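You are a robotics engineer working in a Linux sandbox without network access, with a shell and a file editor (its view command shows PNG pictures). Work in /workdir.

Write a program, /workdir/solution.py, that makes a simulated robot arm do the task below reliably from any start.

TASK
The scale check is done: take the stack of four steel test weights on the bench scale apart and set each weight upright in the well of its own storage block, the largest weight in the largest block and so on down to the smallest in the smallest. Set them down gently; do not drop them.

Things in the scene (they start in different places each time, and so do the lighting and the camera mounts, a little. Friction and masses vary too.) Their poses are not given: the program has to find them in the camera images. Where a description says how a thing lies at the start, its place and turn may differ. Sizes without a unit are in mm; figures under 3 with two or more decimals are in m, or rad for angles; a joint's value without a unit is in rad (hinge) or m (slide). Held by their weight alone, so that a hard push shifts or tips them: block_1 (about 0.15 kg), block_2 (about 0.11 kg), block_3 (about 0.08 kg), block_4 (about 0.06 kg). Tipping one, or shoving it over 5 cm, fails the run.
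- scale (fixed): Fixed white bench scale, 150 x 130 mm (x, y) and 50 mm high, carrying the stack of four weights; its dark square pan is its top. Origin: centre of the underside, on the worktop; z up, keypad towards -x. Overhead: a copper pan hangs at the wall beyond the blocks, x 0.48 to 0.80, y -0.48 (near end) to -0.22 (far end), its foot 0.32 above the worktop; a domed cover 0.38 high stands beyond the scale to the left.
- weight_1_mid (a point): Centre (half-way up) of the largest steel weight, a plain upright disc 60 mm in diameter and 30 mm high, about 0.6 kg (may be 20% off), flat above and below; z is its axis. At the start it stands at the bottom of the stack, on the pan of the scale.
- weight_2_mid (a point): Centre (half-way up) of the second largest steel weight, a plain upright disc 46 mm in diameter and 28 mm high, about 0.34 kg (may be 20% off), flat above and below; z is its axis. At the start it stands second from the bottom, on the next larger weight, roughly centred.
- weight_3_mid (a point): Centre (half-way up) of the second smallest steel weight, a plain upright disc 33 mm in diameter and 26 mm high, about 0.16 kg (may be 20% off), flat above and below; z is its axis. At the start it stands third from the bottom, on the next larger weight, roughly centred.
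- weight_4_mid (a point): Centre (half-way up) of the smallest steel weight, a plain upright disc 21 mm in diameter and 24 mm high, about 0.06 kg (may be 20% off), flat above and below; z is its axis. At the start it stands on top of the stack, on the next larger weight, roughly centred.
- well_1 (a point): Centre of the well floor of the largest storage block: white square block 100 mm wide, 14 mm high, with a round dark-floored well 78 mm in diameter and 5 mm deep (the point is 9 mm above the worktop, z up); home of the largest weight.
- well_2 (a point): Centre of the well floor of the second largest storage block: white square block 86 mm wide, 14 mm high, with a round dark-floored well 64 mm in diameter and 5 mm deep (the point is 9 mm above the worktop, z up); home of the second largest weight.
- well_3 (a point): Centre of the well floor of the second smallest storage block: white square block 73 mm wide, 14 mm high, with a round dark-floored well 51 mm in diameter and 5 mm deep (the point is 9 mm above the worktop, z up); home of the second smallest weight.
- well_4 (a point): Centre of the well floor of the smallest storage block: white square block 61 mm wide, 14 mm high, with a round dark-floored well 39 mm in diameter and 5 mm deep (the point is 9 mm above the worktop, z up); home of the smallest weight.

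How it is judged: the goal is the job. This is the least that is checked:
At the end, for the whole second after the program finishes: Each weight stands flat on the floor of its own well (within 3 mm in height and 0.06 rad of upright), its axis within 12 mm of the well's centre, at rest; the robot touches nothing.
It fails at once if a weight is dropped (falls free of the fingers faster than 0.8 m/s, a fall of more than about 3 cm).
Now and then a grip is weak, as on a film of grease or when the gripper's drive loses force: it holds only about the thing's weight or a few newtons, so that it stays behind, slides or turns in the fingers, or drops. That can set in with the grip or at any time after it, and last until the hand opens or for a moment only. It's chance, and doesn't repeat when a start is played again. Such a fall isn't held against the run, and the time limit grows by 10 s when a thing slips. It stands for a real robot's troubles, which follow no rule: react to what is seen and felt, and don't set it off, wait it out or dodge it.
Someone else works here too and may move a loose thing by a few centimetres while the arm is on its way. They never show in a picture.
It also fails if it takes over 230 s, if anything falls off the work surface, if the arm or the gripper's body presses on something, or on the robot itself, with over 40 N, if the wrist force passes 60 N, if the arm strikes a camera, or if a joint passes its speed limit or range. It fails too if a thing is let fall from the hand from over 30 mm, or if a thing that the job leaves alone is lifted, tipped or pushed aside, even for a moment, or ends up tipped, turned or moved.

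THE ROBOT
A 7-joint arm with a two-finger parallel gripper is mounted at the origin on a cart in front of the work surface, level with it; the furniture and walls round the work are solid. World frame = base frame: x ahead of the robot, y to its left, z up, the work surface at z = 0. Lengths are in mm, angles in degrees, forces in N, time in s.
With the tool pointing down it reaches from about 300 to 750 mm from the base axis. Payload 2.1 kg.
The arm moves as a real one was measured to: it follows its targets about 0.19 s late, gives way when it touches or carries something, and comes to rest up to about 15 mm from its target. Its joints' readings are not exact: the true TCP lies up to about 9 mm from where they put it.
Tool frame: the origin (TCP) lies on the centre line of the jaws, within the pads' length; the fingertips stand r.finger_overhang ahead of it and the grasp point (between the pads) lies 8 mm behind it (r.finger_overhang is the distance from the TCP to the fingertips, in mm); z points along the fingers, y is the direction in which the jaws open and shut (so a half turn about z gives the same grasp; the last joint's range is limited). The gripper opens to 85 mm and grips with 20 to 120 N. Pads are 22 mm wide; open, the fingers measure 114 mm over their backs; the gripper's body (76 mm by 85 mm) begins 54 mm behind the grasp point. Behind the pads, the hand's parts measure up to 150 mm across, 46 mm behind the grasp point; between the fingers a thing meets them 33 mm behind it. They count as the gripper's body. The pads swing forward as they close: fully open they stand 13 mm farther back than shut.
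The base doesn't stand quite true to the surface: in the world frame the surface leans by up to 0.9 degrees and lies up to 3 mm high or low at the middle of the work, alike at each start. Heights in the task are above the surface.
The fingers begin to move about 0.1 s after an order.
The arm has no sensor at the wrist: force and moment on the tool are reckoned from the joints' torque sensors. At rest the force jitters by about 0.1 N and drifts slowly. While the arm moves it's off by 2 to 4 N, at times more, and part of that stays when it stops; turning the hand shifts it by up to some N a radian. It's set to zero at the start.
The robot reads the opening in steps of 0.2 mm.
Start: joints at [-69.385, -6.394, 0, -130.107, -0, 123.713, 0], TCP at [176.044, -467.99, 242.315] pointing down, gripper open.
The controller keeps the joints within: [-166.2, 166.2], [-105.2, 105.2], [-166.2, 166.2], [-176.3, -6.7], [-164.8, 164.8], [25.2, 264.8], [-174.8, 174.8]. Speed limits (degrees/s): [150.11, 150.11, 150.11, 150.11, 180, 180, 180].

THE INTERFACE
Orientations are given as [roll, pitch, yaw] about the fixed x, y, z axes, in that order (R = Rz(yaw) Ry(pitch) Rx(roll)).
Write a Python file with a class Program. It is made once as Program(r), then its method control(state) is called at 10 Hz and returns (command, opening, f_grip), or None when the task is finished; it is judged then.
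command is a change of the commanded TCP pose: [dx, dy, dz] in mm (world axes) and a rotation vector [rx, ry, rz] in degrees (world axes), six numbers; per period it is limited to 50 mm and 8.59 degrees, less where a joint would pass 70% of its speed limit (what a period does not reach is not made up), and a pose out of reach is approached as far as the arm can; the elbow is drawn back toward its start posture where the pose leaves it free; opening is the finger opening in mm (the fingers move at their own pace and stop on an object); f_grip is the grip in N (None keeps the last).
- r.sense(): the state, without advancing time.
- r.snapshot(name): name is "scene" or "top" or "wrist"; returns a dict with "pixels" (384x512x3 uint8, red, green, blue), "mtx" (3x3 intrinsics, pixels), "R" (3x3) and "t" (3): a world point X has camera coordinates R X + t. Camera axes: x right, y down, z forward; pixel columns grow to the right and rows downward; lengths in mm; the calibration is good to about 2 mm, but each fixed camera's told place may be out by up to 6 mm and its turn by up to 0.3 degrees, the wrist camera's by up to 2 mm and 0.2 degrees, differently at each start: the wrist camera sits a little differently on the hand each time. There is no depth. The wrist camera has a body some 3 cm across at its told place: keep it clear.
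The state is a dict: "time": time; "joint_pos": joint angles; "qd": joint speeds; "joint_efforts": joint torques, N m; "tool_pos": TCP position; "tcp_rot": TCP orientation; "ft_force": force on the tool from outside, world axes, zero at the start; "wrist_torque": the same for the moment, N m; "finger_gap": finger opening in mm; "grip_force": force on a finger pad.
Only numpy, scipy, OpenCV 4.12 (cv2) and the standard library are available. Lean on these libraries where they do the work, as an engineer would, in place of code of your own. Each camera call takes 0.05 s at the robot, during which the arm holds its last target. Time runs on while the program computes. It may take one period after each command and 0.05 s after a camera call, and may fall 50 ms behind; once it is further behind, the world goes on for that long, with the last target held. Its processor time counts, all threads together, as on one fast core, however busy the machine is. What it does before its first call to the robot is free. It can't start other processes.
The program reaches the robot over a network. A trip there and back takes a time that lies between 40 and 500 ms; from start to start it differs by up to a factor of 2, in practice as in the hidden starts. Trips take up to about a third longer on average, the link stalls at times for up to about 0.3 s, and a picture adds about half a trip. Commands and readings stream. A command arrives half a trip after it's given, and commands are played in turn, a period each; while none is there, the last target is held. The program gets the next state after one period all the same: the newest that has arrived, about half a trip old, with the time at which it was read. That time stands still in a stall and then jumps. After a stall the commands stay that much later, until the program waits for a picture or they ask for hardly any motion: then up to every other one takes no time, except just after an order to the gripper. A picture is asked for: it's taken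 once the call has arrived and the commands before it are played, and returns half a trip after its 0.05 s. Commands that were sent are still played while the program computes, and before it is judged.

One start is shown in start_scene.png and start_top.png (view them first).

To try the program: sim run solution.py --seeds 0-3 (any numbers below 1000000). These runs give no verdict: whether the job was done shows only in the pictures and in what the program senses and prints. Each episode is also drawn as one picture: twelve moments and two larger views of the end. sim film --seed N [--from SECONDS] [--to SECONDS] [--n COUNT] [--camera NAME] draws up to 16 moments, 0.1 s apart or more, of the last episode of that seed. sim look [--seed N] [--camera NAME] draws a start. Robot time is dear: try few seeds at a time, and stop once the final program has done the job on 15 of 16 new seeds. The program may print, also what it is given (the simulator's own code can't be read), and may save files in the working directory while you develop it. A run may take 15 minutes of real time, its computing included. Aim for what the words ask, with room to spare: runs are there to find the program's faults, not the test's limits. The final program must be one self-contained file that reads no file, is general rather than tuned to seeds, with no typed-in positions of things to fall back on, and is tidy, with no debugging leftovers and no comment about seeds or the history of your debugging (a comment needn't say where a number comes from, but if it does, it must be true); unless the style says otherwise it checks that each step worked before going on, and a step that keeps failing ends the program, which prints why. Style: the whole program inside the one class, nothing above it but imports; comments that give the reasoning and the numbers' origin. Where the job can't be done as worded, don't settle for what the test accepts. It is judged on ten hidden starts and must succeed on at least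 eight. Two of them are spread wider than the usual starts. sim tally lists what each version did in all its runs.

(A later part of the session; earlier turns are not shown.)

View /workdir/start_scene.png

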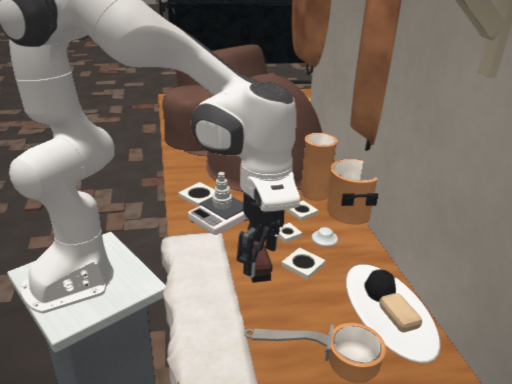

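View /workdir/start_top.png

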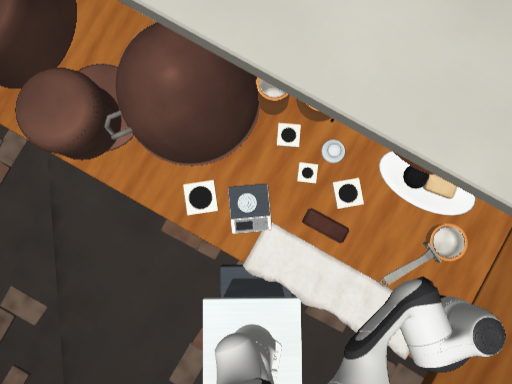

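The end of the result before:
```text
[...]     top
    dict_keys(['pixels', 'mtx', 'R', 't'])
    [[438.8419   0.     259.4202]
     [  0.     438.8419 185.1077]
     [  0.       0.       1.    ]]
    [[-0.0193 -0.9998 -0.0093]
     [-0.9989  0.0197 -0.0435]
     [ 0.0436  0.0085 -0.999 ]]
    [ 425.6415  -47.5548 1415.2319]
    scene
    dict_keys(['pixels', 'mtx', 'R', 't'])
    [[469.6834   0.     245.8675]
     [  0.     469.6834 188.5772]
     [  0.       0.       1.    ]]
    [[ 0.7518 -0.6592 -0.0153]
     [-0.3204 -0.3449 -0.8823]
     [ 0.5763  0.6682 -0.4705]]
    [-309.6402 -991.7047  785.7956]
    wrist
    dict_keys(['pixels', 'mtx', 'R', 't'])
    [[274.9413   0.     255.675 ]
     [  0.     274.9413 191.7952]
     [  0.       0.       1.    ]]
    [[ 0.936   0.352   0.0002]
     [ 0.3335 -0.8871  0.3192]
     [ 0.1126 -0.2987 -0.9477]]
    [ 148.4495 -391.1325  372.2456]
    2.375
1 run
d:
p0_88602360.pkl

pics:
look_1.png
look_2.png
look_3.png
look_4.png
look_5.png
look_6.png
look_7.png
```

```bash
cd /workdir; cat > u.py <<'E'
import numpy as np,cv2,pickle,glob
def rect(s,z,x0,x1,y0,y1,res):
    K,R,t=map(np.array,(s['mtx'],s['R'],s['t']))
    A=np.array([[0,-res,x1],[-res,0,y1],[0,0,z],[0,0,1]])
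    H=K@np.c_[R,t]@A
    return cv2.warpPerspective(s['pixels'],H,(int((y1-y0)/res),int((x1-x0)/res)),flags=cv2.WARP_INVERSE_MAP|cv2.INTER_CUBIC)
E
python3 -c "
from u import *
D=pickle.load(open(glob.glob('d/p0*')[0],'rb'))
im=rect(D['top'],10,100,950,-650,500,1)[...,::-1].copy()
for x in range(100,951,100): cv2.line(im,(0,950-x),(1150,950-x),(0,255,0),1); cv2.putText(im,str(x),(0,950-x),0,.5,(0,255,255))
for y in range(-600,501,100): cv2.line(im,(500-y,0),(500-y,900),(0,255,0),1); cv2.putText(im,str(y),(500-y,15),0,.5,(0,0,255))
cv2.imwrite('m.png',im)"
```

View /workdir/m.png

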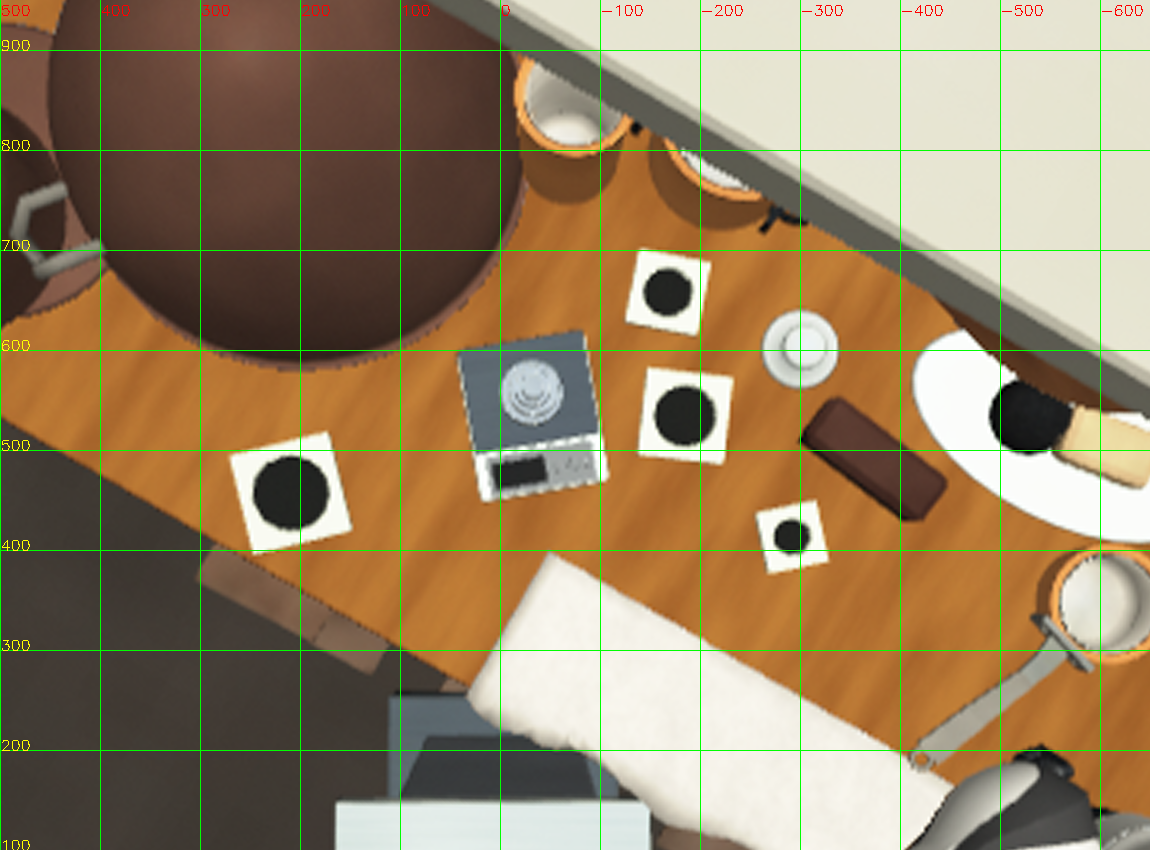

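```bash
cd /workdir; cat > p1.py <<'E'
import numpy as np, pickle, time
from scipy.spatial.transform import Rotation as Ro
class Program:
    def __init__(s,r):
        s.r=r; s.st=r.sense(); s.cmd=np.array(s.st['tool_pos']); s.R=Ro.from_euler('xyz',s.st['tcp_rot'],degrees=True)
        s.op=85; s.f=60; s.log=[]; s.im=[]; s.g=s.main()
    def control(s,st):
        s.st=st
        try: d=next(s.g)
        except StopIteration:
            pickle.dump((s.log,s.im),open('d/p1.pkl','wb')); return None
        s.log.append((st,s.cmd.copy(),s.op))
        return d,s.op,s.f
    def mv(s,p,yaw=0,v=150,w=15):
        p0=s.cmd.copy(); R1=Ro.from_euler('xyz',[180,0,yaw],degrees=True); rv=(R1*s.R.inv()).as_rotvec(degrees=True)
        n=int(max(np.linalg.norm(p-p0)/v,np.linalg.norm(rv)/30,.5)*10)
        u=np.linspace(0,1,n+1); u=u*u*(3-2*u)
        for du in np.diff(u):
            d=(p-p0)*du; s.cmd=s.cmd+d; yield np.r_[d,rv*du]
        s.R=R1
        for i in range(w): yield np.zeros(6)
    def snap(s,*ns):
        for n in ns or ['wrist']: s.im.append((n,s.r.snapshot(n),s.r.sense()))
    def main(s):
        A=np.array
        yield from s.mv(A([380,-200,240.]),-30,w=0)
        yield from s.mv(A([550,-31,230.])); s.snap()
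        yield from s.mv(A([550,-31,180.])); s.snap('wrist','scene')
        yield from s.mv(A([520,-31,170.])); s.snap()
        yield from s.mv(A([600,-31,170.])); s.snap()
        yield from s.mv(A([550,-31,170.]),60); s.snap()
        s.op=0
        yield from s.mv(A([550,-31,165.])); s.snap()
        for k in range(3):
            for sg in (2,2,2,-2,-2,-2):
                d=np.zeros(3); d[k]=sg
                yield from s.mv(s.cmd+d,w=6)
        f0=s.st['ft_force'][2]
        for i in range(80):
            if s.st['ft_force'][2]-f0>6: break
            s.cmd=s.cmd+[0,0,-.6]; yield A([0,0,-.6,0,0,0])
        for i in range(8): yield np.zeros(6)
        s.snap()
        yield from s.mv(A([550,-31,180.]),w=0); s.op=85
        yield from s.mv(A([457,208,170.])); s.snap()
        yield from s.mv(A([457,208,80.])); s.snap()
        s.op=0
        yield from s.mv(A([457,208,42.])); s.snap()
        f0=s.st['ft_force'][2]
        for i in range(80):
            if s.st['ft_force'][2]-f0>6: break
            s.cmd=s.cmd+[0,0,-.6]; yield A([0,0,-.6,0,0,0])
        for i in range(8): yield np.zeros(6)
        s.snap()
        yield from s.mv(A([457,208,80.]),w=0)
E
sim run p1.py --seeds 1
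python3 -c "
from u import *
from scipy.spatial.transform import Rotation as Ro
np.set_printoptions(precision=2,suppress=True,linewidth=200)
log,im=pickle.load(open('d/p1.pkl','rb'))
for n,s,st in im:
  Rt=Ro.from_euler('xyz',st['tcp_rot'],degrees=True).as_matrix(); R=np.array(s['R']);C=-R.T@s['t']
  print(n,st['time'],st['tool_pos'],st['tcp_rot'],Rt.T@(C-st['tool_pos']),Ro.from_matrix(R@Rt).as_euler('zxy',degrees=True))
a=[s['pixels'][...,::-1] for n,s,st in im]
cv2.imwrite('m.png',np.vstack([np.hstack(a[i:i+3]) for i in range(0,12,3)]))
for st,c,o in log[::3]: print('%.2f'%st['time'],c,st['tool_pos']-c,st['ft_force'],st['finger_gap'])
"
```

View /workdir/m.png

```text
seed 1: ran (71.98 s)
  peaks (forces smoothed over 0.04 s; joint_speed as a share of its limit): {'wrist_N': 9.98, 'joint_speed': 0.26}
seed 1 drawn, picture: /workdir/pics/film_2_1.png
1 run
wrist 5.85 [547.84 -29.76 226.86] [-179.67   -0.42   -0.87] [ -81.7    -1.16 -130.97] [89.96 18.75 -0.05]
wrist 8.7833 [547.96 -29.93 176.39] [-179.56    0.86   -0.74] [ -81.68   -1.19 -130.98] [89.97 18.75 -0.06]
scene 9.6417 [547.96 -29.98 176.38] [-179.57    0.86   -0.75] [-854.11  968.27 -603.92] [-40.37 -62.16  -0.13]
wrist 12.575 [522.17 -31.51 165.79] [179.99   1.05  -0.71] [ -81.68   -1.22 -130.95] [89.98 18.75 -0.03]
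wrist 15.5333 [600.22 -30.98 166.03] [-179.82   -0.97   -0.31] [ -81.67   -1.23 -130.96] [89.98 18.75 -0.04]
wrist 19.9167 [552.51 -30.73 165.16] [-178.89    0.34   59.28] [ -81.23   -1.45 -130.95] [90.   18.76 -0.02]
wrist 24.3083 [552.7  -33.01 165.44] [179.68   0.85   0.78] [ -81.67   -1.23 -130.95] [89.99 18.75 -0.01]
wrist 51.625 [549.56 -29.91 142.17] [179.72   0.27   0.49] [ -81.67   -1.23 -130.95] [89.99 18.75 -0.01]
wrist 56.3 [459.11 206.37 166.18] [179.41   0.95   0.63] [ -81.64   -1.17 -130.97] [89.98 18.75 -0.02]
wrist 59.325 [453.37 205.77  75.06] [179.99   1.01   0.29] [ -81.66   -1.23 -130.99] [89.97 18.74 -0.05]
wrist 62.175 [452.95 205.29  39.81] [179.95   0.89   0.28] [ -81.67   -1.23 -130.97] [89.97 18.74 -0.03]
wrist 69.6417 [452.39 204.56  21.32] [179.81   0.68   0.35] [ -81.67   -1.23 -130.95] [89.99 18.75 -0.02]
0.00 [ 177.17 -466.11  241.1 ] [-1.23 -1.61  0.01] [0. 0. 0.] 85.491
0.01 [ 193.73 -444.39  241.01] [-17.79 -23.34   0.1 ] [ 0.05  0.02 -0.02] 85.491
0.34 [ 224.77 -403.66  240.84] [-48.83 -64.06   0.26] [0.05 0.02 0.04] 85.491
0.64 [ 264.1  -352.07  240.63] [ -85.59 -113.34   -0.88] [-0.1   0.05  0.31] 85.077
0.92 [ 305.49 -297.76  240.4 ] [-107.55 -149.     -4.84] [-0.23  1.07  0.38] 85.077
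1.17 [ 342.75 -248.88  240.2 ] [-119.88 -167.33   -3.96] [0.54 0.39 0.29] 85.077
1.49 [ 369.65 -213.58  240.06] [-112.58 -156.39   -2.55] [ 0.19 -0.09  0.66] 85.077
1.73 [ 380. -200.  240.] [ -89.71 -127.14   -2.73] [1.09 1.12 0.01] 85.077
2.12 [ 397.68 -182.42  238.96] [-56.5  -74.68  -1.15] [ 0.67  1.22 -0.04] 85.077
2.37 [ 439.84 -140.51  236.48] [-77.08 -84.82   0.97] [ 1.53  1.91 -0.44] 85.077
2.75 [490.16 -90.49 233.52] [-113.32 -110.35    3.78] [ 1.28  2.12 -0.92] 85.077
3.05 [532.32 -48.58 231.04] [-142.94 -135.09    6.96] [1.27 1.65 0.1 ] 85.077
3.34 [550. -31. 230.] [-122.54 -111.42    7.63] [ 0.5   2.39 -0.49] 85.077
3.62 [550. -31. 230.] [-77.35 -63.44   5.15] [ 1.55  2.24 -0.66] 85.077
3.95 [550. -31. 230.] [-28.28 -16.63   1.08] [ 0.98  3.69 -0.11] 85.077
4.21 [550. -31. 230.] [-6.54  2.21 -2.5 ] [ 1.57  3.43 -0.9 ] 85.077
4.54 [550. -31. 230.] [-2.42  1.83 -3.  ] [ 0.44  3.54 -0.89] 85.077
4.85 [550. -31. 230.] [-2.26  1.58 -2.97] [ 0.68  3.83 -0.02] 85.077
6.08 [550.  -31.  197.6] [-2.16  1.21 29.27] [0.45 3.91 0.76] 85.077
6.38 [550. -31. 180.] [-2.16  1.16 46.86] [0.15 3.99 0.6 ] 85.077
6.67 [550. -31. 180.] [-2.5   1.16 45.16] [0.69 4.23 1.76] 85.077
6.93 [550. -31. 180.] [-2.59  1.7  20.4 ] [2.53 4.12 0.9 ] 85.077
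7.27 [550. -31. 180.] [-2.46  1.84 -3.31] [0.73 3.28 0.45] 85.077
7.58 [550. -31. 180.] [-2.05  1.84 -3.31] [0.38 3.39 0.94] 85.077
7.88 [546.88 -31.   178.96] [ 1.08  1.56 -2.37] [0.96 3.36 1.01] 85.077
9.95 [523.12 -31.   171.04] [24.84  1.01  5.34] [0.82 3.56 1.41] 85.077
10.26 [520. -31. 170.] [27.96  1.01  6.39] [0.91 3.57 1.38] 85.077
10.57 [520. -31. 170.] [26.65  0.7   4.87] [1.76 4.1  0.86] 85.077
10.81 [520. -31. 170.] [12.64 -0.04 -3.96] [ 2.67  3.68 -0.23] 85.077
11.15 [520. -31. 170.] [ 2.34 -0.18 -4.5 ] [ 2.51  3.87 -0.97] 85.077
11.44 [520. -31. 170.] [ 2.22 -0.3  -4.11] [ 2.29  3.35 -0.67] 85.077
12.68 [548.16 -31.   170.  ] [-25.99  -0.51  -4.21] [ 2.35  3.25 -0.27] 85.077
13.02 [600. -31. 170.] [-77.83  -0.53  -4.21] [ 2.33  3.17 -0.32] 85.077
13.31 [600. -31. 170.] [-77.64  -0.5   -4.16] [ 2.19  3.37 -0.24] 85.077
13.59 [600. -31. 170.] [-50.1    0.54   4.15] [ 0.39  2.98 -0.38] 85.077
13.91 [600. -31. 170.] [-3.98  0.67 -1.75] [ 0.96  3.86 -0.58] 85.077
14.18 [600. -31. 170.] [-0.27  0.35 -4.76] [1.37 4.06 0.61] 85.077
14.46 [600. -31. 170.] [ 0.27  0.39 -3.91] [ 0.61  4.11 -0.02] 85.077
15.73 [596.65 -31.   170.  ] [ 3.56  0.01 -3.97] [ 0.73  4.15 -0.03] 85.077
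16.06 [588.19 -31.   170.  ] [12.02 -0.   -3.97] [ 0.62  4.09 -0.09] 85.077
16.32 [576.97 -31.   170.  ] [23.24  0.14 -3.97] [0.74 4.3  0.06] 85.077
16.65 [565.36 -31.   170.  ] [34.57  0.26 -4.07] [0.55 4.67 0.5 ] 85.077
16.96 [555.72 -31.   170.  ] [39.95  0.5  -6.9 ] [1.17 4.65 0.43] 85.077
17.24 [550.4 -31.  170. ] [34.25  0.9  -7.11] [ 1.16  4.95 -0.08] 85.077
17.52 [550. -31. 170.] [22.27  0.78 -5.82] [ 0.94  4.92 -0.18] 85.077
17.85 [550. -31. 170.] [10.25  0.81 -5.25] [1.07 6.26 0.03] 85.077
18.13 [550. -31. 170.] [ 3.93  0.81 -4.86] [0.46 5.25 0.09] 85.077
18.44 [550. -31. 170.] [ 2.59  0.88 -4.76] [-0.32  4.94  0.61] 85.077
18.76 [550. -31. 170.] [ 2.56  0.88 -4.83] [-0.13  4.79  0.45] 85.077
19.99 [550.   -31.   169.85] [ 2.51  0.27 -4.69] [-0.64  4.49  0.16] 85.077
20.27 [550.   -31.   169.14] [ 2.52  0.27 -3.98] [-0.7   4.55  0.16] 85.077
20.65 [550.   -31.   168.09] [ 2.51  0.14 -2.93] [-0.6   4.25  0.36] 74.934
20.93 [550.   -31.   166.91] [ 2.58 -1.99 -1.83] [-0.24  5.96  1.56] 34.361999999999995
21.22 [550.   -31.   165.86] [ 3.56 -2.11  0.68] [0.6  5.04 0.69] 0.0
21.52 [550.   -31.   165.15] [ 3.32 -2.51  1.18] [1.06 5.72 1.98] 0.0
21.85 [550. -31. 165.] [ 3.21 -2.59  1.02] [0.21 5.72 2.79] 0.0
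22.15 [550. -31. 165.] [ 3.12 -2.47  0.76] [0.95 4.93 3.01] 0.0
22.44 [550. -31. 165.] [ 2.9  -2.18  0.53] [0.46 4.26 3.25] 0.0
22.73 [550. -31. 165.] [ 2.73 -2.    0.45] [0.79 4.93 3.37] 0.0
23.03 [550. -31. 165.] [ 2.7  -2.01  0.44] [0.91 5.2  3.86] 0.0
23.36 [550.21 -31.   165.  ] [ 2.49 -2.01  0.43] [0.95 5.28 3.91] 0.0
24.62 [551.79 -31.   165.  ] [ 0.9  -2.01  0.44] [1.02 5.27 3.84] 0.0
24.94 [552. -31. 165.] [ 0.7  -2.01  0.44] [1.03 5.26 3.86] 0.0
25.24 [552. -31. 165.] [ 0.75 -2.01  0.45] [1.09 5.4  3.94] 0.0
25.47 [552.7 -31.  165. ] [ 0.14 -2.02  0.48] [1.05 5.37 3.77] 0.0
25.81 [554. -31. 165.] [-1.13 -2.01  0.49] [1.1  5.45 3.72] 0.0
26.12 [554. -31. 165.] [-1.13 -2.01  0.49] [1.13 5.35 3.62] 0.0
26.42 [554. -31. 165.] [-1.02 -2.01  0.52] [1.17 5.21 3.37] 0.0
26.74 [555.3 -31.  165. ] [-2.23 -2.03  0.55] [1.23 5.03 3.21] 0.0
26.98 [556. -31. 165.] [-2.94 -2.03  0.55] [1.18 5.07 3.23] 0.0
27.27 [556. -31. 165.] [-2.93 -2.03  0.55] [1.28 5.05 3.1 ] 0.0
27.61 [555.79 -31.   165.  ] [-2.59 -2.03  0.59] [1.09 4.95 2.95] 0.0
27.91 [554.21 -31.   165.  ] [-0.96 -2.04  0.61] [1.08 5.   2.97] 0.0
28.24 [554. -31. 165.] [-0.75 -2.03  0.61] [1.12 4.97 2.94] 0.0
28.42 [554. -31. 165.] [-0.76 -2.03  0.61] [1.18 4.95 2.94] 0.0
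28.81 [553.3 -31.  165. ] [-0.05 -2.03  0.61] [1.21 4.83 2.96] 0.0
29.08 [552. -31. 165.] [ 1.24 -2.03  0.61] [1.25 4.95 2.95] 0.0
29.41 [552. -31. 165.] [ 1.24 -2.04  0.61] [1.17 5.   2.88] 0.0
29.73 [552. -31. 165.] [ 1.24 -2.04  0.61] [1.22 4.99 2.93] 0.0
29.97 [550.7 -31.  165. ] [ 2.54 -2.03  0.61] [1.22 5.   2.96] 0.0
30.34 [550. -31. 165.] [ 3.24 -2.03  0.61] [1.14 5.09 2.88] 0.0
30.63 [550. -31. 165.] [ 3.24 -2.04  0.6 ] [1.26 5.07 2.85] 0.0
30.84 [550.   -30.79 165.  ] [ 3.16 -2.23  0.53] [1.41 5.19 3.37] 0.0
31.23 [550.   -29.21 165.  ] [ 3.08 -3.82  0.49] [1.28 5.01 3.47] 0.0
31.53 [550. -29. 165.] [ 3.08 -4.03  0.49] [1.26 4.98 3.51] 0.0
31.78 [550. -29. 165.] [ 3.07 -4.03  0.49] [1.13 5.07 3.49] 0.0
32.13 [550.  -28.3 165. ] [ 2.96 -4.23  0.42] [0.78 4.71 3.27] 0.0
32.38 [550. -27. 165.] [ 2.88 -5.16  0.36] [0.71 4.67 3.46] 0.0
32.72 [550. -27. 165.] [ 2.85 -5.16  0.35] [0.5  4.64 3.56] 0.0
33.01 [550. -27. 165.] [ 2.8  -4.61  0.28] [0.26 4.17 3.63] 0.0
33.34 [550.  -25.7 165. ] [ 2.51 -4.43 -0.06] [0.14 4.03 3.39] 0.0
33.63 [550. -25. 165.] [ 2.45 -5.06 -0.11] [0.01 3.89 3.36] 0.0
33.94 [550. -25. 165.] [ 2.44 -5.04 -0.12] [-0.01  3.95  3.26] 0.0
34.24 [550.   -25.21 165.  ] [ 2.24 -3.75 -0.35] [0.45 3.92 3.11] 0.0
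34.54 [550.   -26.79 165.  ] [ 1.59 -1.41 -1.17] [1.05 3.23 1.15] 0.0
34.81 [550. -27. 165.] [ 0.67 -1.14 -2.62] [1.44 3.38 0.61] 0.0
35.11 [550. -27. 165.] [ 0.71 -1.15 -2.62] [1.38 3.23 0.76] 0.0
35.42 [550.  -27.7 165. ] [ 0.73 -0.45 -2.61] [1.29 3.22 0.93] 0.0
35.73 [550. -29. 165.] [ 0.73  0.85 -2.61] [1.24 3.38 0.93] 0.0
35.98 [550. -29. 165.] [ 0.73  0.86 -2.62] [1.1  3.43 1.07] 0.0
36.34 [550. -29. 165.] [ 0.74  0.85 -2.61] [1.06 3.4  1.05] 0.0
36.61 [550.  -30.3 165. ] [ 0.75  2.15 -2.61] [1.05 3.36 0.99] 0.0
36.83 [550. -31. 165.] [ 0.75  2.86 -2.6 ] [1.07 3.3  1.03] 0.0
37.21 [550. -31. 165.] [ 0.75  2.81 -2.6 ] [1.2  3.29 0.92] 0.0
37.53 [550.   -31.   165.21] [ 0.69  1.5  -2.81] [1.57 3.85 0.6 ] 0.0
37.81 [550.   -31.   166.79] [ 0.67  1.08 -4.39] [1.63 3.91 0.21] 0.0
38.13 [550. -31. 167.] [ 0.67  1.09 -4.6 ] [1.67 4.01 0.09] 0.0
38.38 [550. -31. 167.] [ 0.67  1.09 -4.6 ] [1.76 3.93 0.12] 0.0
38.69 [550.  -31.  167.7] [ 0.67  1.09 -5.31] [1.76 3.93 0.09] 0.0
39.04 [550. -31. 169.] [ 0.67  1.09 -6.6 ] [1.85 3.96 0.21] 0.0
39.33 [550. -31. 169.] [ 0.67  1.09 -6.6 ] [1.8  4.01 0.22] 0.0
39.60 [550. -31. 169.] [ 0.67  1.08 -6.59] [1.81 3.88 0.1 ] 0.0
39.85 [550.  -31.  170.3] [ 0.83  1.08 -7.4 ] [ 1.22  4.02 -0.39] 0.0
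40.23 [550. -31. 171.] [ 0.9   1.06 -7.83] [ 1.09  3.94 -0.24] 0.0
40.53 [550. -31. 171.] [ 0.91  1.05 -7.81] [ 1.04  4.06 -0.2 ] 0.0
40.74 [550.   -31.   170.79] [ 1.07  1.04 -7.1 ] [ 1.1   4.08 -0.35] 0.0
41.07 [550.   -31.   169.21] [ 1.47  1.02 -4.21] [ 2.    4.2  -0.22] 0.0
41.42 [550. -31. 169.] [ 1.47  1.   -3.96] [ 1.82  4.13 -0.11] 0.0
41.73 [550. -31. 169.] [ 1.48  0.99 -3.95] [ 1.8   4.17 -0.04] 0.0
42.00 [550.  -31.  168.3] [ 1.48  0.99 -3.25] [1.82 4.18 0.01] 0.0
42.33 [550. -31. 167.] [ 1.47  0.98 -1.96] [ 1.77  4.21 -0.  ] 0.0
42.56 [550. -31. 167.] [ 1.48  0.98 -1.96] [ 1.68  4.16 -0.03] 0.0
42.93 [550. -31. 167.] [ 1.47  0.96 -1.96] [ 1.64  4.16 -0.16] 0.0
43.22 [550.  -31.  165.7] [ 1.36  0.97 -0.77] [ 1.45  4.45 -0.14] 0.0
43.52 [550. -31. 165.] [ 1.31  0.96 -0.11] [ 1.59  4.36 -0.16] 0.0
43.75 [550. -31. 165.] [ 1.28  0.97 -0.13] [ 1.61  4.25 -0.33] 0.0
44.08 [550.  -31.  164.4] [ 0.73  0.98 -0.04] [1.72 3.84 0.42] 0.0
44.40 [550.  -31.  162.6] [0.1  1.02 1.2 ] [1.57 4.08 0.14] 0.0
44.74 [550.  -31.  160.8] [0.09 1.01 2.99] [ 1.65  4.03 -0.09] 0.0
44.95 [550. -31. 159.] [0.   1.02 4.71] [1.77 3.9  0.27] 0.0
45.30 [550.  -31.  157.2] [-0.64  1.05  5.34] [1.69 3.8  0.63] 0.0
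45.61 [550.  -31.  155.4] [-1.2   1.09  5.99] [2.11 3.76 0.34] 0.0
45.93 [550.  -31.  153.6] [-1.76  1.12  6.6 ] [1.44 3.76 0.68] 0.0
46.18 [550.  -31.  151.8] [-1.98  1.13  7.16] [0.87 3.26 0.05] 0.0
46.54 [550. -31. 150.] [-1.97  1.15  6.7 ] [1.47 3.28 0.64] 0.0
46.84 [550.  -31.  148.2] [-1.95  1.14  6.72] [1.68 3.41 0.83] 0.0
47.13 [550.  -31.  146.4] [-1.95  1.15  6.78] [1.41 3.64 1.11] 0.0
47.38 [550.  -31.  144.6] [-1.94  1.14  7.13] [0.95 3.33 0.29] 0.0
47.73 [550.  -31.  142.8] [-1.93  1.15  6.84] [1.83 3.16 1.12] 0.0
48.02 [550. -31. 141.] [-1.92  1.14  6.84] [2.24 4.01 1.68] 0.0
48.23 [550.  -31.  139.2] [-1.91  1.15  7.4 ] [2.51 3.72 1.48] 0.0
48.63 [550.  -31.  137.4] [-1.9   1.15  6.81] [1.57 3.99 1.15] 0.0
48.91 [550.  -31.  135.6] [-1.88  1.15  6.98] [1.82 3.81 2.75] -0.0
49.23 [550.  -31.  133.8] [-1.79  1.15  8.74] [1.32 3.81 3.69] -0.0
49.52 [550. -31. 132.] [-1.58  1.14 10.47] [1.1  3.3  4.21] -0.0
49.78 [550.  -31.  130.2] [-1.36  1.13 12.2 ] [0.97 3.17 5.42] -0.0
50.06 [550.  -31.  129.6] [-1.13  1.12 12.73] [0.33 3.15 6.59] -0.0
50.39 [550.  -31.  129.6] [-0.84  1.11 12.65] [-0.01  3.51  8.17] -0.0
50.67 [550.  -31.  129.6] [-0.59  1.1  12.59] [-0.4   3.24  9.39] -0.0
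51.80 [550.   -31.   162.26] [ -0.45   1.09 -20.1 ] [-0.2   3.25  9.64] -0.0
52.17 [549.07 -28.62 179.9 ] [  0.49  -1.28 -37.74] [-0.24  3.22  9.57] -0.0
52.47 [536.98   2.47 178.6 ] [ 12.59 -32.38 -36.4 ] [-0.18  3.2   9.25] -0.0
52.75 [515.68  57.2  176.31] [ 37.33 -87.31 -25.44] [ 0.92  3.68 -1.23] 0.0
53.02 [491.32 119.8  173.69] [  63.18 -149.92    0.48] [1.6  3.65 0.32] 22.148999999999997
53.37 [470.02 174.53 171.4 ] [  75.02 -174.17    0.38] [ 0.7   2.58 -0.22] 72.243
53.62 [457.93 205.62 170.1 ] [  68.42 -155.49   -0.17] [ 2.11  1.89 -0.45] 85.077
53.96 [457. 208. 170.] [ 38.13 -85.95  -0.65] [ 2.69  4.37 -0.33] 85.077
54.24 [457. 208. 170.] [ 16.4  -34.88  -2.65] [ 1.14  3.44 -0.56] 85.077
54.55 [457. 208. 170.] [ 3.1  -3.94 -3.74] [ 0.91  3.54 -0.66] 85.077
54.85 [457. 208. 170.] [ 1.83 -1.02 -3.74] [ 2.82  3.11 -0.46] 85.077
55.16 [457. 208. 170.] [ 2.15 -1.74 -3.76] [ 2.59  4.52 -0.73] 85.077
56.40 [457.   208.   146.67] [ 2.11 -1.63 19.51] [ 2.34  4.88 -0.6 ] 85.077
56.67 [457.   208.    86.67] [ 2.13 -1.67 79.52] [ 2.57  4.78 -0.79] 85.077
57.03 [457. 208.  80.] [ 2.13 -1.67 86.18] [ 2.45  4.87 -0.66] 85.077
57.30 [457. 208.  80.] [ 0.59 -2.19 75.28] [2.29 4.29 1.82] 85.077
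57.62 [457. 208.  80.] [-4.25 -2.14 14.13] [2.36 3.28 0.34] 85.077
57.92 [457. 208.  80.] [-4.9  -2.25 -5.56] [1.41 4.71 0.88] 85.077
58.22 [457. 208.  80.] [-3.83 -1.61 -4.79] [0.57 4.15 0.86] 85.077
59.46 [457.   208.    66.62] [-3.62 -2.23  8.44] [ 0.88  4.2  -0.16] 85.077
59.74 [457. 208.  42.] [-3.61 -2.26 33.06] [ 0.92  4.28 -0.17] 85.077
60.02 [457. 208.  42.] [-3.6  -2.26 33.07] [ 0.86  4.17 -0.15] 85.077
60.33 [457. 208.  42.] [-1.89 -1.54 25.97] [1.83 2.95 1.57] 40.778999999999996
60.60 [457. 208.  42.] [-3.97 -2.19  1.71] [ 1.63  4.44 -0.05] 0.621
60.88 [457. 208.  42.] [-4.28 -2.39 -2.16] [1.51 3.65 0.09] 0.0
61.24 [457. 208.  42.] [-4.17 -2.45 -2.16] [1.37 3.75 0.2 ] 0.0
62.44 [457.  208.   40.2] [-4.04 -2.73 -0.39] [1.22 3.56 0.46] 0.0
62.70 [457.  208.   38.4] [-4.04 -2.73  1.41] [1.17 3.56 0.49] 0.0
63.05 [457.  208.   36.6] [-3.94 -2.74  3.24] [1.42 3.49 0.19] 0.0
63.34 [457.  208.   34.8] [-3.72 -2.72  5.09] [ 1.64  3.45 -0.06] 0.0
63.64 [457. 208.  33.] [-3.49 -2.7   6.73] [1.76 3.55 0.17] 0.0
63.96 [457.  208.   31.2] [-3.56 -2.78  6.82] [1.57 4.14 0.2 ] 0.0
64.25 [457.  208.   29.4] [-3.66 -2.88  6.81] [1.79 3.4  0.41] 0.0
64.52 [457.  208.   27.6] [-3.74 -2.93  7.03] [1.61 2.78 1.93] 0.0
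64.83 [457.  208.   25.8] [-3.84 -3.01  6.94] [1.87 4.   1.6 ] 0.0
65.14 [457. 208.  24.] [-3.95 -3.09  6.9 ] [1.97 4.46 0.9 ] 0.0
65.46 [457.  208.   22.2] [-4.07 -3.17  6.81] [1.75 4.42 0.82] 0.0
65.74 [457.  208.   20.4] [-4.19 -3.25  6.92] [1.32 4.7  1.06] 0.0
66.06 [457.  208.   18.6] [-4.33 -3.32  6.84] [1.63 3.38 0.5 ] 0.0
66.35 [457.  208.   16.8] [-4.47 -3.4   6.9 ] [1.4  3.64 1.08] 0.0
66.63 [457. 208.  15.] [-4.6  -3.47  7.02] [1.08 4.17 0.57] 0.0
66.95 [457.  208.   13.2] [-4.62 -3.46  8.27] [0.31 3.71 2.6 ] -0.0
67.25 [457.  208.   11.4] [-4.61 -3.45 10.06] [-0.02  3.67  3.21] -0.0
67.52 [457.  208.    9.6] [-4.61 -3.46 11.83] [-0.52  3.35  4.34] -0.0
67.79 [457.  208.    7.8] [-4.61 -3.44 13.6 ] [-1.01  3.22  5.54] -0.0
68.16 [457.  208.    7.8] [-4.61 -3.44 13.56] [-1.47  2.98  7.15] -0.0
68.44 [457.  208.    7.8] [-4.61 -3.45 13.53] [-1.97  2.83  8.44] -0.0
68.75 [457.   208.    15.31] [-4.62 -3.44  6.01] [-2.3   2.6   9.27] -0.0
69.93 [457.   208.    72.49] [ -4.62  -3.44 -51.18] [-2.48  2.49  9.51] -0.0
```

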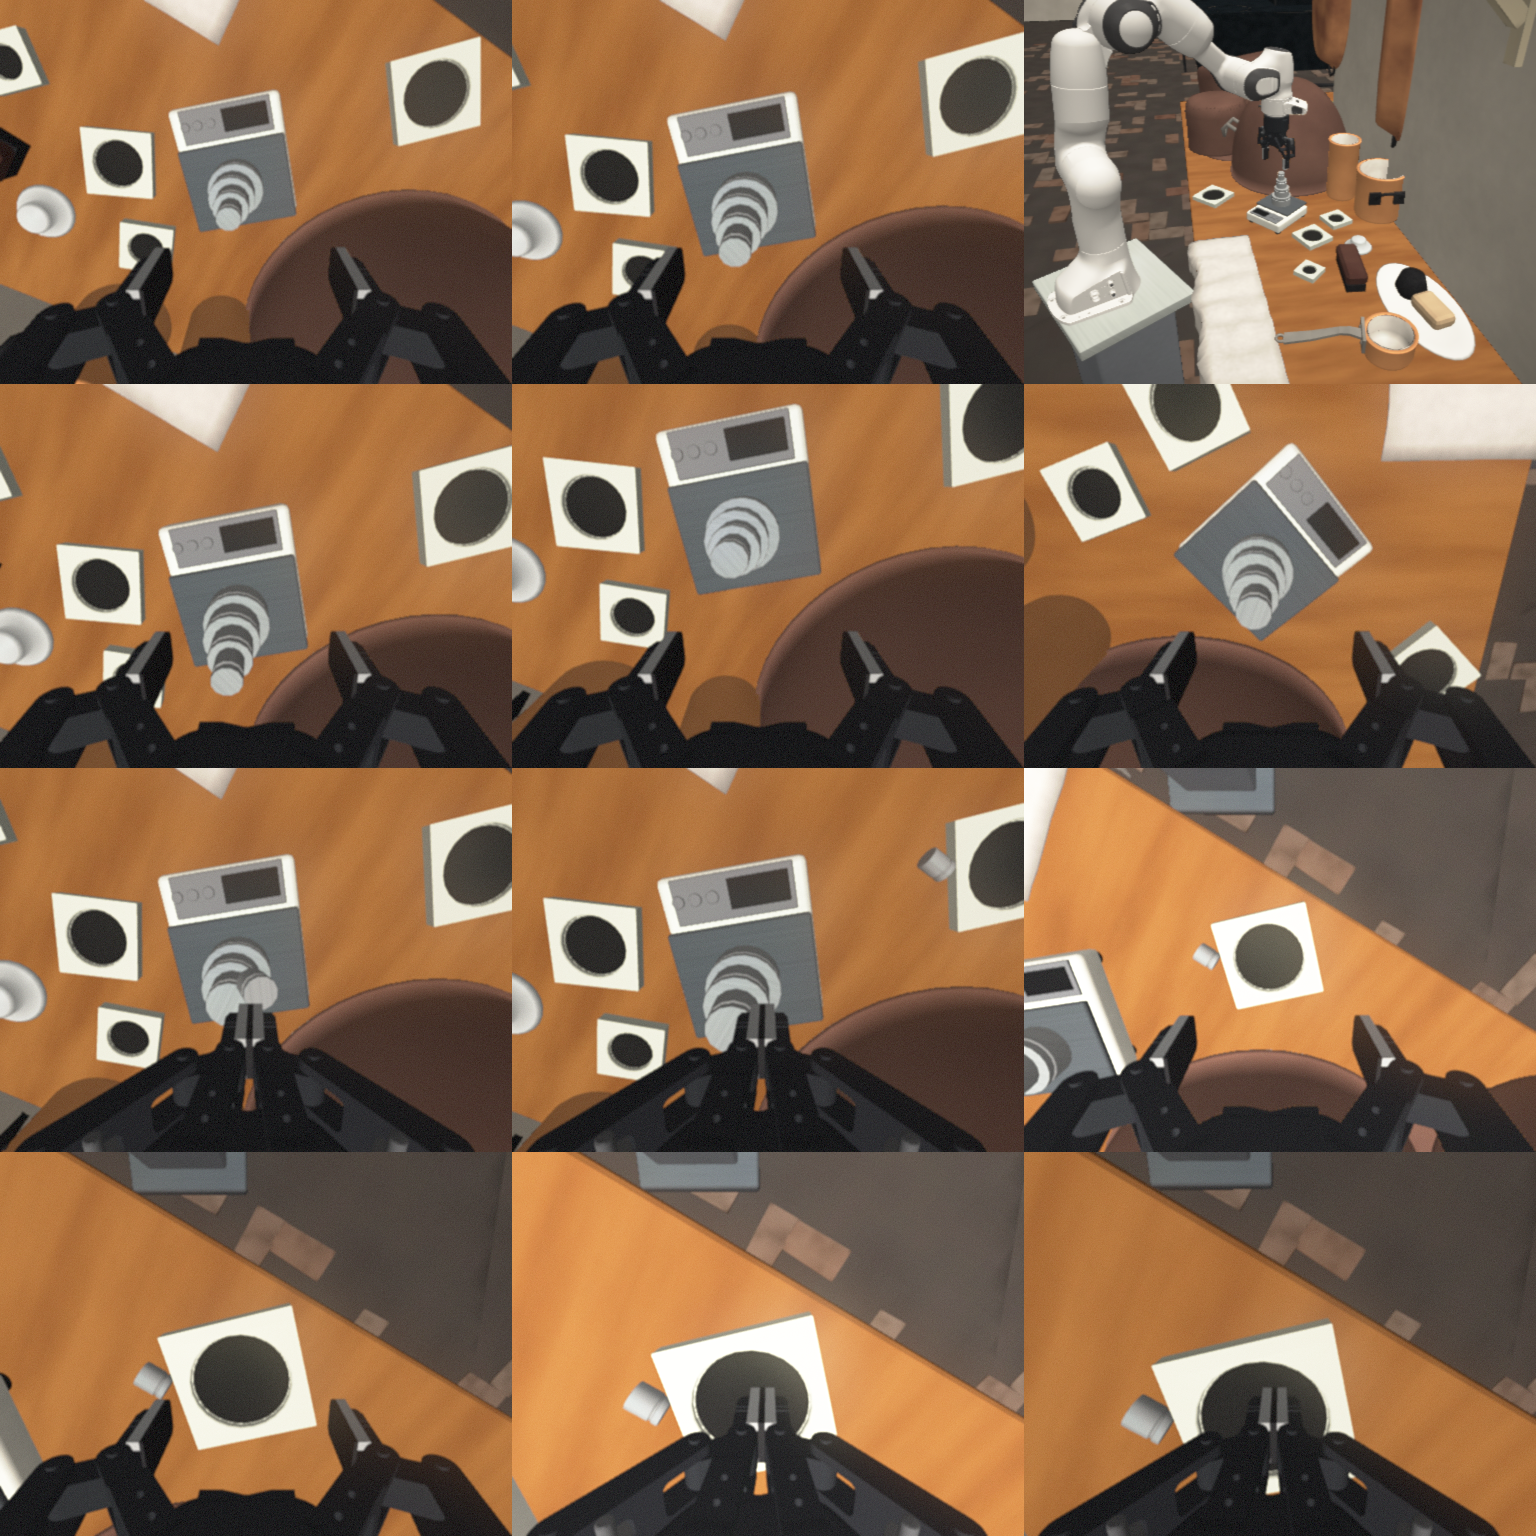

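```bash
cd /workdir; python3 -c "
from u import *
log,im=pickle.load(open('d/p1.pkl','rb'))
D=pickle.load(open(glob.glob('d/p0*')[0],'rb'))
def c(p,x,y,h=64): return cv2.resize(p[y-h:y+h,x-h:x+h,::-1],(512,512),interpolation=cv2.INTER_CUBIC)
P=[s['pixels'] for n,s,st in im]
a=[c(P[1],232,215),c(P[3],232,255),c(P[4],230,150),c(P[9],240,228),c(P[11],125,268,40),c(D['top']['pixels'],258,168,32)]
cv2.imwrite('m.png',np.vstack([np.hstack(a[i:i+3]) for i in range(0,6,3)]))
"
```

View /workdir/m.png

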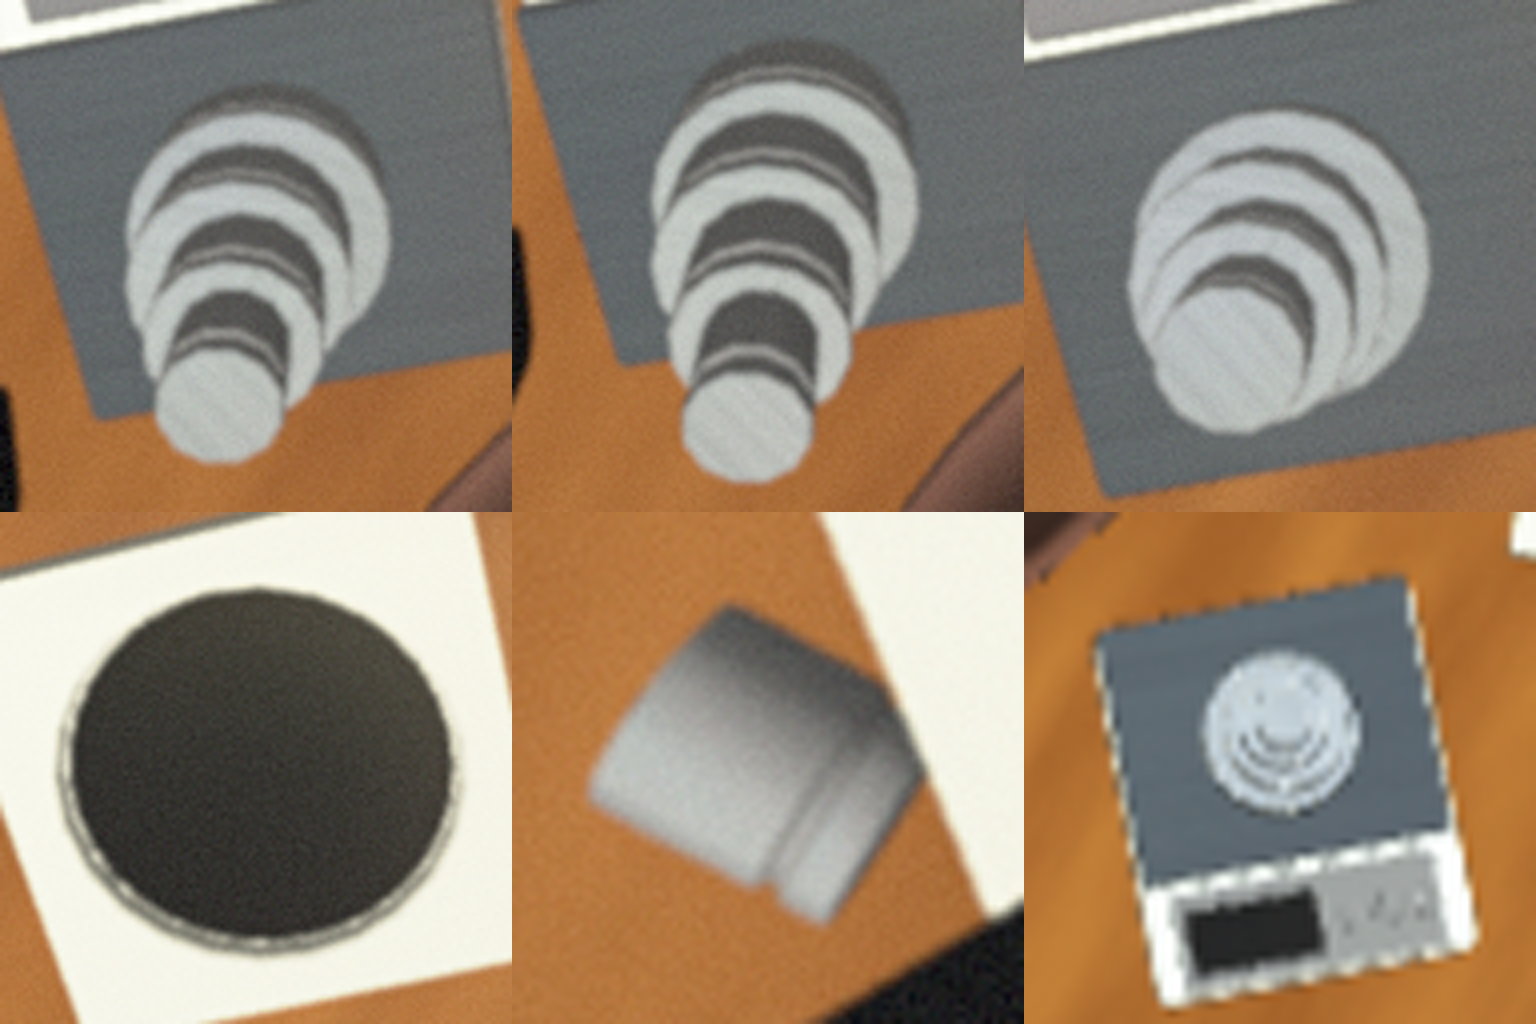

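```bash
cd /workdir; cat > t1.py <<'E'
from u import *
from scipy.optimize import least_squares
from scipy import ndimage as nd
np.set_printoptions(precision=2,suppress=True,linewidth=200)
log,im=pickle.load(open('d/p1.pkl','rb'))
def proj(s,X):
    p=(X@np.array(s['R']).T+s['t'])@np.array(s['mtx']).T; return p[...,:2]/p[...,2:]
def edges(s,c,r,pol,w):
    a=np.linspace(0,2*np.pi,72,endpoint=False); n=np.c_[np.cos(a),np.sin(a),0*a]
    o=np.linspace(-w,w,61); X=c+n[:,None]*(r+o)[None,:,None]; uv=proj(s,X)
    g=cv2.GaussianBlur(s['pixels'][...,2].astype('f4'),(0,0),.7)
    v=nd.map_coordinates(g,[uv[...,1],uv[...,0]],order=3); d=-pol*np.gradient(v,o,axis=1)
    k=d.argmax(1); ok=(k>0)&(k<60)&(d.max(1)>12)
    C=-np.array(s['R']).T@s['t']; P=X[np.arange(72),k][ok]
    return np.c_[np.tile(C,(len(P),1)),P-C]
def fit(ss,c,r,pol,fr):
    p=np.r_[c,r]
    for w in (6,4,2,1.5):
        E=np.vstack([edges(s,p[:3],p[3],pol,w) for s in ss])
        def f(q):
            X=E[:,:3]+E[:,3:]*((q[2]-E[:,2])/E[:,5])[:,None]
            return np.r_[np.linalg.norm(X[:,:2]-q[:2],axis=1)-q[3] if fr else np.linalg.norm(X[:,:2]-q[:2],axis=1)-r,(q[3]-r)*1e-3]
        o=least_squares(f,p,loss='cauchy',f_scale=.3); p=o.x
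    return p,len(E),np.median(abs(o.fun)).round(2)
S=[x[1] for x in im]
for c,r in (([547,-45,156],10.5),([547,-43,132],16.5),([548,-42,106],23),([548,-41,78],30)):
    p=fit([S[i] for i in (0,1,3,4)],np.array(c,float),r,1,1); print('all',p)
    for i in (0,1,3,4,5): print(i,fit([S[i]],p[0][:3],r,1,0))
p=fit([S[8],S[9]],np.array([452,200,9.]),39,-1,1);print(p)
for i in (0,1,8,9,10): print(i,fit([S[i]],p[0][:3],39,-1,0))
E
python3 t1.py
```

```text
all (array([559.82, -49.89, 130.35,  16.11]), 209, np.float64(0.37))
0 (array([527.13, -42.96, 209.75,  10.5 ]), 56, np.float64(0.13))
1 (array([527.79, -42.51, 192.78,  10.5 ]), 53, np.float64(0.06))
3 (array([518.52, -42.21, 189.73,  10.5 ]), 56, np.float64(0.08))
4 (array([559.83, -51.11, 147.81,  10.5 ]), 68, np.float64(0.14))
5 (array([543.53, -65.55, 188.32,  10.5 ]), 54, np.float64(0.08))
all (array([543.44, -41.07, 137.69,  15.96]), 85, np.float64(0.53))
0 (array([536.01, -39.2 , 156.75,  16.5 ]), 29, np.float64(0.41))
1 (array([541.58, -40.12, 136.13,  16.5 ]), 33, np.float64(0.47))
3 (array([528.13, -44.69, 157.54,  16.5 ]), 54, np.float64(0.06))
4 (array([540.96, -40.92, 173.87,  16.5 ]), 58, np.float64(0.05))
5 (array([544.52, -45.79, 146.5 ,  16.5 ]), 21, np.float64(0.34))
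all (array([560.32, -49.44,  77.89,  29.52]), 206, np.float64(0.33))
0 (array([539.49, -45.2 , 140.26,  23.  ]), 54, np.float64(0.1))
1 (array([589.06, -53.12,  28.48,  23.  ]), 23, np.float64(0.16))
3 (array([545.15, -49.16, 101.14,  23.  ]), 30, np.float64(0.29))
4 (array([560.71, -51.74, 102.67,  23.  ]), 49, np.float64(0.2))
5 (array([559.13, -54.53,  85.59,  23.  ]), 30, np.float64(0.27))
all (array([550.03, -41.34,  80.17,  24.87]), 45, np.float64(0.76))
0 (array([562.14, -50.41,  74.03,  30.  ]), 53, np.float64(0.12))
1 (array([556.16, -42.58,  66.9 ,  30.  ]), 7, np.float64(0.1))
3 (array([561.79, -48.76,  74.74,  30.  ]), 49, np.float64(0.1))
4 (array([561.1 , -50.07,  73.93,  30.  ]), 54, np.float64(0.1))
5 (array([554.  , -39.94,  76.39,  30.  ]), 9, np.float64(0.57))
(array([472.53, 194.96,  -0.29,  39.44]), 124, np.float64(0.19))
0 (array([466.21, 191.12,   8.32,  39.  ]), 63, np.float64(0.15))
1 (array([465.52, 191.96,   8.3 ,  39.  ]), 64, np.float64(0.15))
8 (array([473.37, 193.6 ,  -2.88,  39.  ]), 72, np.float64(0.11))
9 (array([471.4 , 195.18,   2.07,  39.  ]), 72, np.float64(0.1))
10 (array([471.06, 195.55,   3.37,  39.  ]), 53, np.float64(0.1))
```

```bash
cd /workdir; python3 - <<'E'
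src=open('t1.py').read().split("S=[x")[0]
exec(src.replace("(6,4,2,1.5)","(2.5,2,1.5,1.5)"))
S=[x[1] for x in im]
for c,r in (([543,-47,156],10.5),([552,-48,131],16.5),([557,-50,104],23),([561,-50,75],30)):
  best=None
  for dx in range(-4,24,3):
    p=fit([S[i] for i in (0,1,3,4)],np.array(c,float)+[dx,-2,0],r,1,0)
    if best is None or p[1]/(p[2]+.2)>best[1]/(best[2]+.2): best=p
  print('fixed r',best); print('free r',fit([S[i] for i in (0,1,3,4)],best[0][:3],r,1,1))
  for i in (0,1,3,4,5): print(i,fit([S[i]],best[0][:3],r,1,0))
for r in (37,37.5,38):
  for i in (8,9,10,11): print(i,fit([S[i]],np.array([468,195.5,10]),r,-1,0))
E
```

```text
fixed r (array([558.75, -49.55, 153.63,  10.5 ]), 267, np.float64(0.3))
free r (array([558.13, -49.61, 154.58,  10.17]), 277, np.float64(0.29))
0 (array([562.03, -51.39, 147.4 ,  10.5 ]), 68, np.float64(0.1))
1 (array([561.13, -50.39, 149.39,  10.5 ]), 71, np.float64(0.1))
3 (array([560.56, -49.52, 151.49,  10.5 ]), 72, np.float64(0.1))
4 (array([559.84, -51.12, 147.78,  10.5 ]), 68, np.float64(0.15))
5 (array([560.22, -44.94, 149.5 ,  10.5 ]), 68, np.float64(0.1))
fixed r (array([560.74, -49.99, 129.08,  16.5 ]), 210, np.float64(0.41))
free r (array([559.76, -49.88, 130.39,  16.07]), 207, np.float64(0.36))
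0 (array([562.44, -51.47, 125.54,  16.5 ]), 50, np.float64(0.15))
1 (array([561.76, -50.41, 126.64,  16.5 ]), 51, np.float64(0.1))
3 (array([561.72, -49.6 , 127.7 ,  16.5 ]), 56, np.float64(0.14))
4 (array([559.88, -51.21, 129.61,  16.5 ]), 66, np.float64(0.36))
5 (array([561.43, -45.5 , 125.93,  16.5 ]), 53, np.float64(0.15))
fixed r (array([560.87, -51.12, 104.09,  23.  ]), 188, np.float64(0.38))
free r (array([560.93, -51.12, 104.  ,  23.02]), 188, np.float64(0.39))
0 (array([561.84, -52.2 , 102.21,  23.  ]), 44, np.float64(0.15))
1 (array([561.61, -51.43, 101.71,  23.  ]), 46, np.float64(0.1))
3 (array([561.6 , -50.72, 102.33,  23.  ]), 53, np.float64(0.1))
4 (array([560.71, -51.74, 102.69,  23.  ]), 49, np.float64(0.2))
5 (array([561.44, -47.53, 101.99,  23.  ]), 42, np.float64(0.15))
fixed r (array([561.12, -49.63,  76.19,  30.  ]), 208, np.float64(0.39))
free r (array([560.33, -49.44,  77.9 ,  29.53]), 206, np.float64(0.35))
0 (array([562.14, -50.4 ,  74.09,  30.  ]), 53, np.float64(0.12))
1 (array([561.61, -49.44,  74.53,  30.  ]), 50, np.float64(0.1))
3 (array([561.79, -48.76,  74.76,  30.  ]), 49, np.float64(0.1))
4 (array([561.1 , -50.07,  73.96,  30.  ]), 54, np.float64(0.1))
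5 (array([561.75, -45.93,  74.61,  30.  ]), 53, np.float64(0.1))
8 (array([468.56, 194.35,  12.61,  37.  ]), 72, np.float64(0.1))
9 (array([466.41, 195.76,  12.59,  37.  ]), 72, np.float64(0.1))
10 (array([466.05, 196.11,  12.05,  37.  ]), 53, np.float64(0.1))
11 (array([465.53, 196.29,  12.16,  37.  ]), 45, np.float64(0.1))
8 (array([469.77, 194.16,   8.73,  37.5 ]), 72, np.float64(0.11))
9 (array([467.66, 195.61,   9.97,  37.5 ]), 72, np.float64(0.1))
10 (array([467.3 , 195.97,   9.88,  37.5 ]), 53, np.float64(0.1))
11 (array([466.78, 196.17,  10.26,  37.5 ]), 45, np.float64(0.1))
8 (array([470.96, 193.98,   4.86,  38.  ]), 72, np.float64(0.1))
9 (array([468.9 , 195.47,   7.34,  38.  ]), 72, np.float64(0.1))
10 (array([468.55, 195.83,   7.72,  38.  ]), 53, np.float64(0.1))
11 (array([468.05, 196.03,   8.35,  38.  ]), 45, np.float64(0.1))
```

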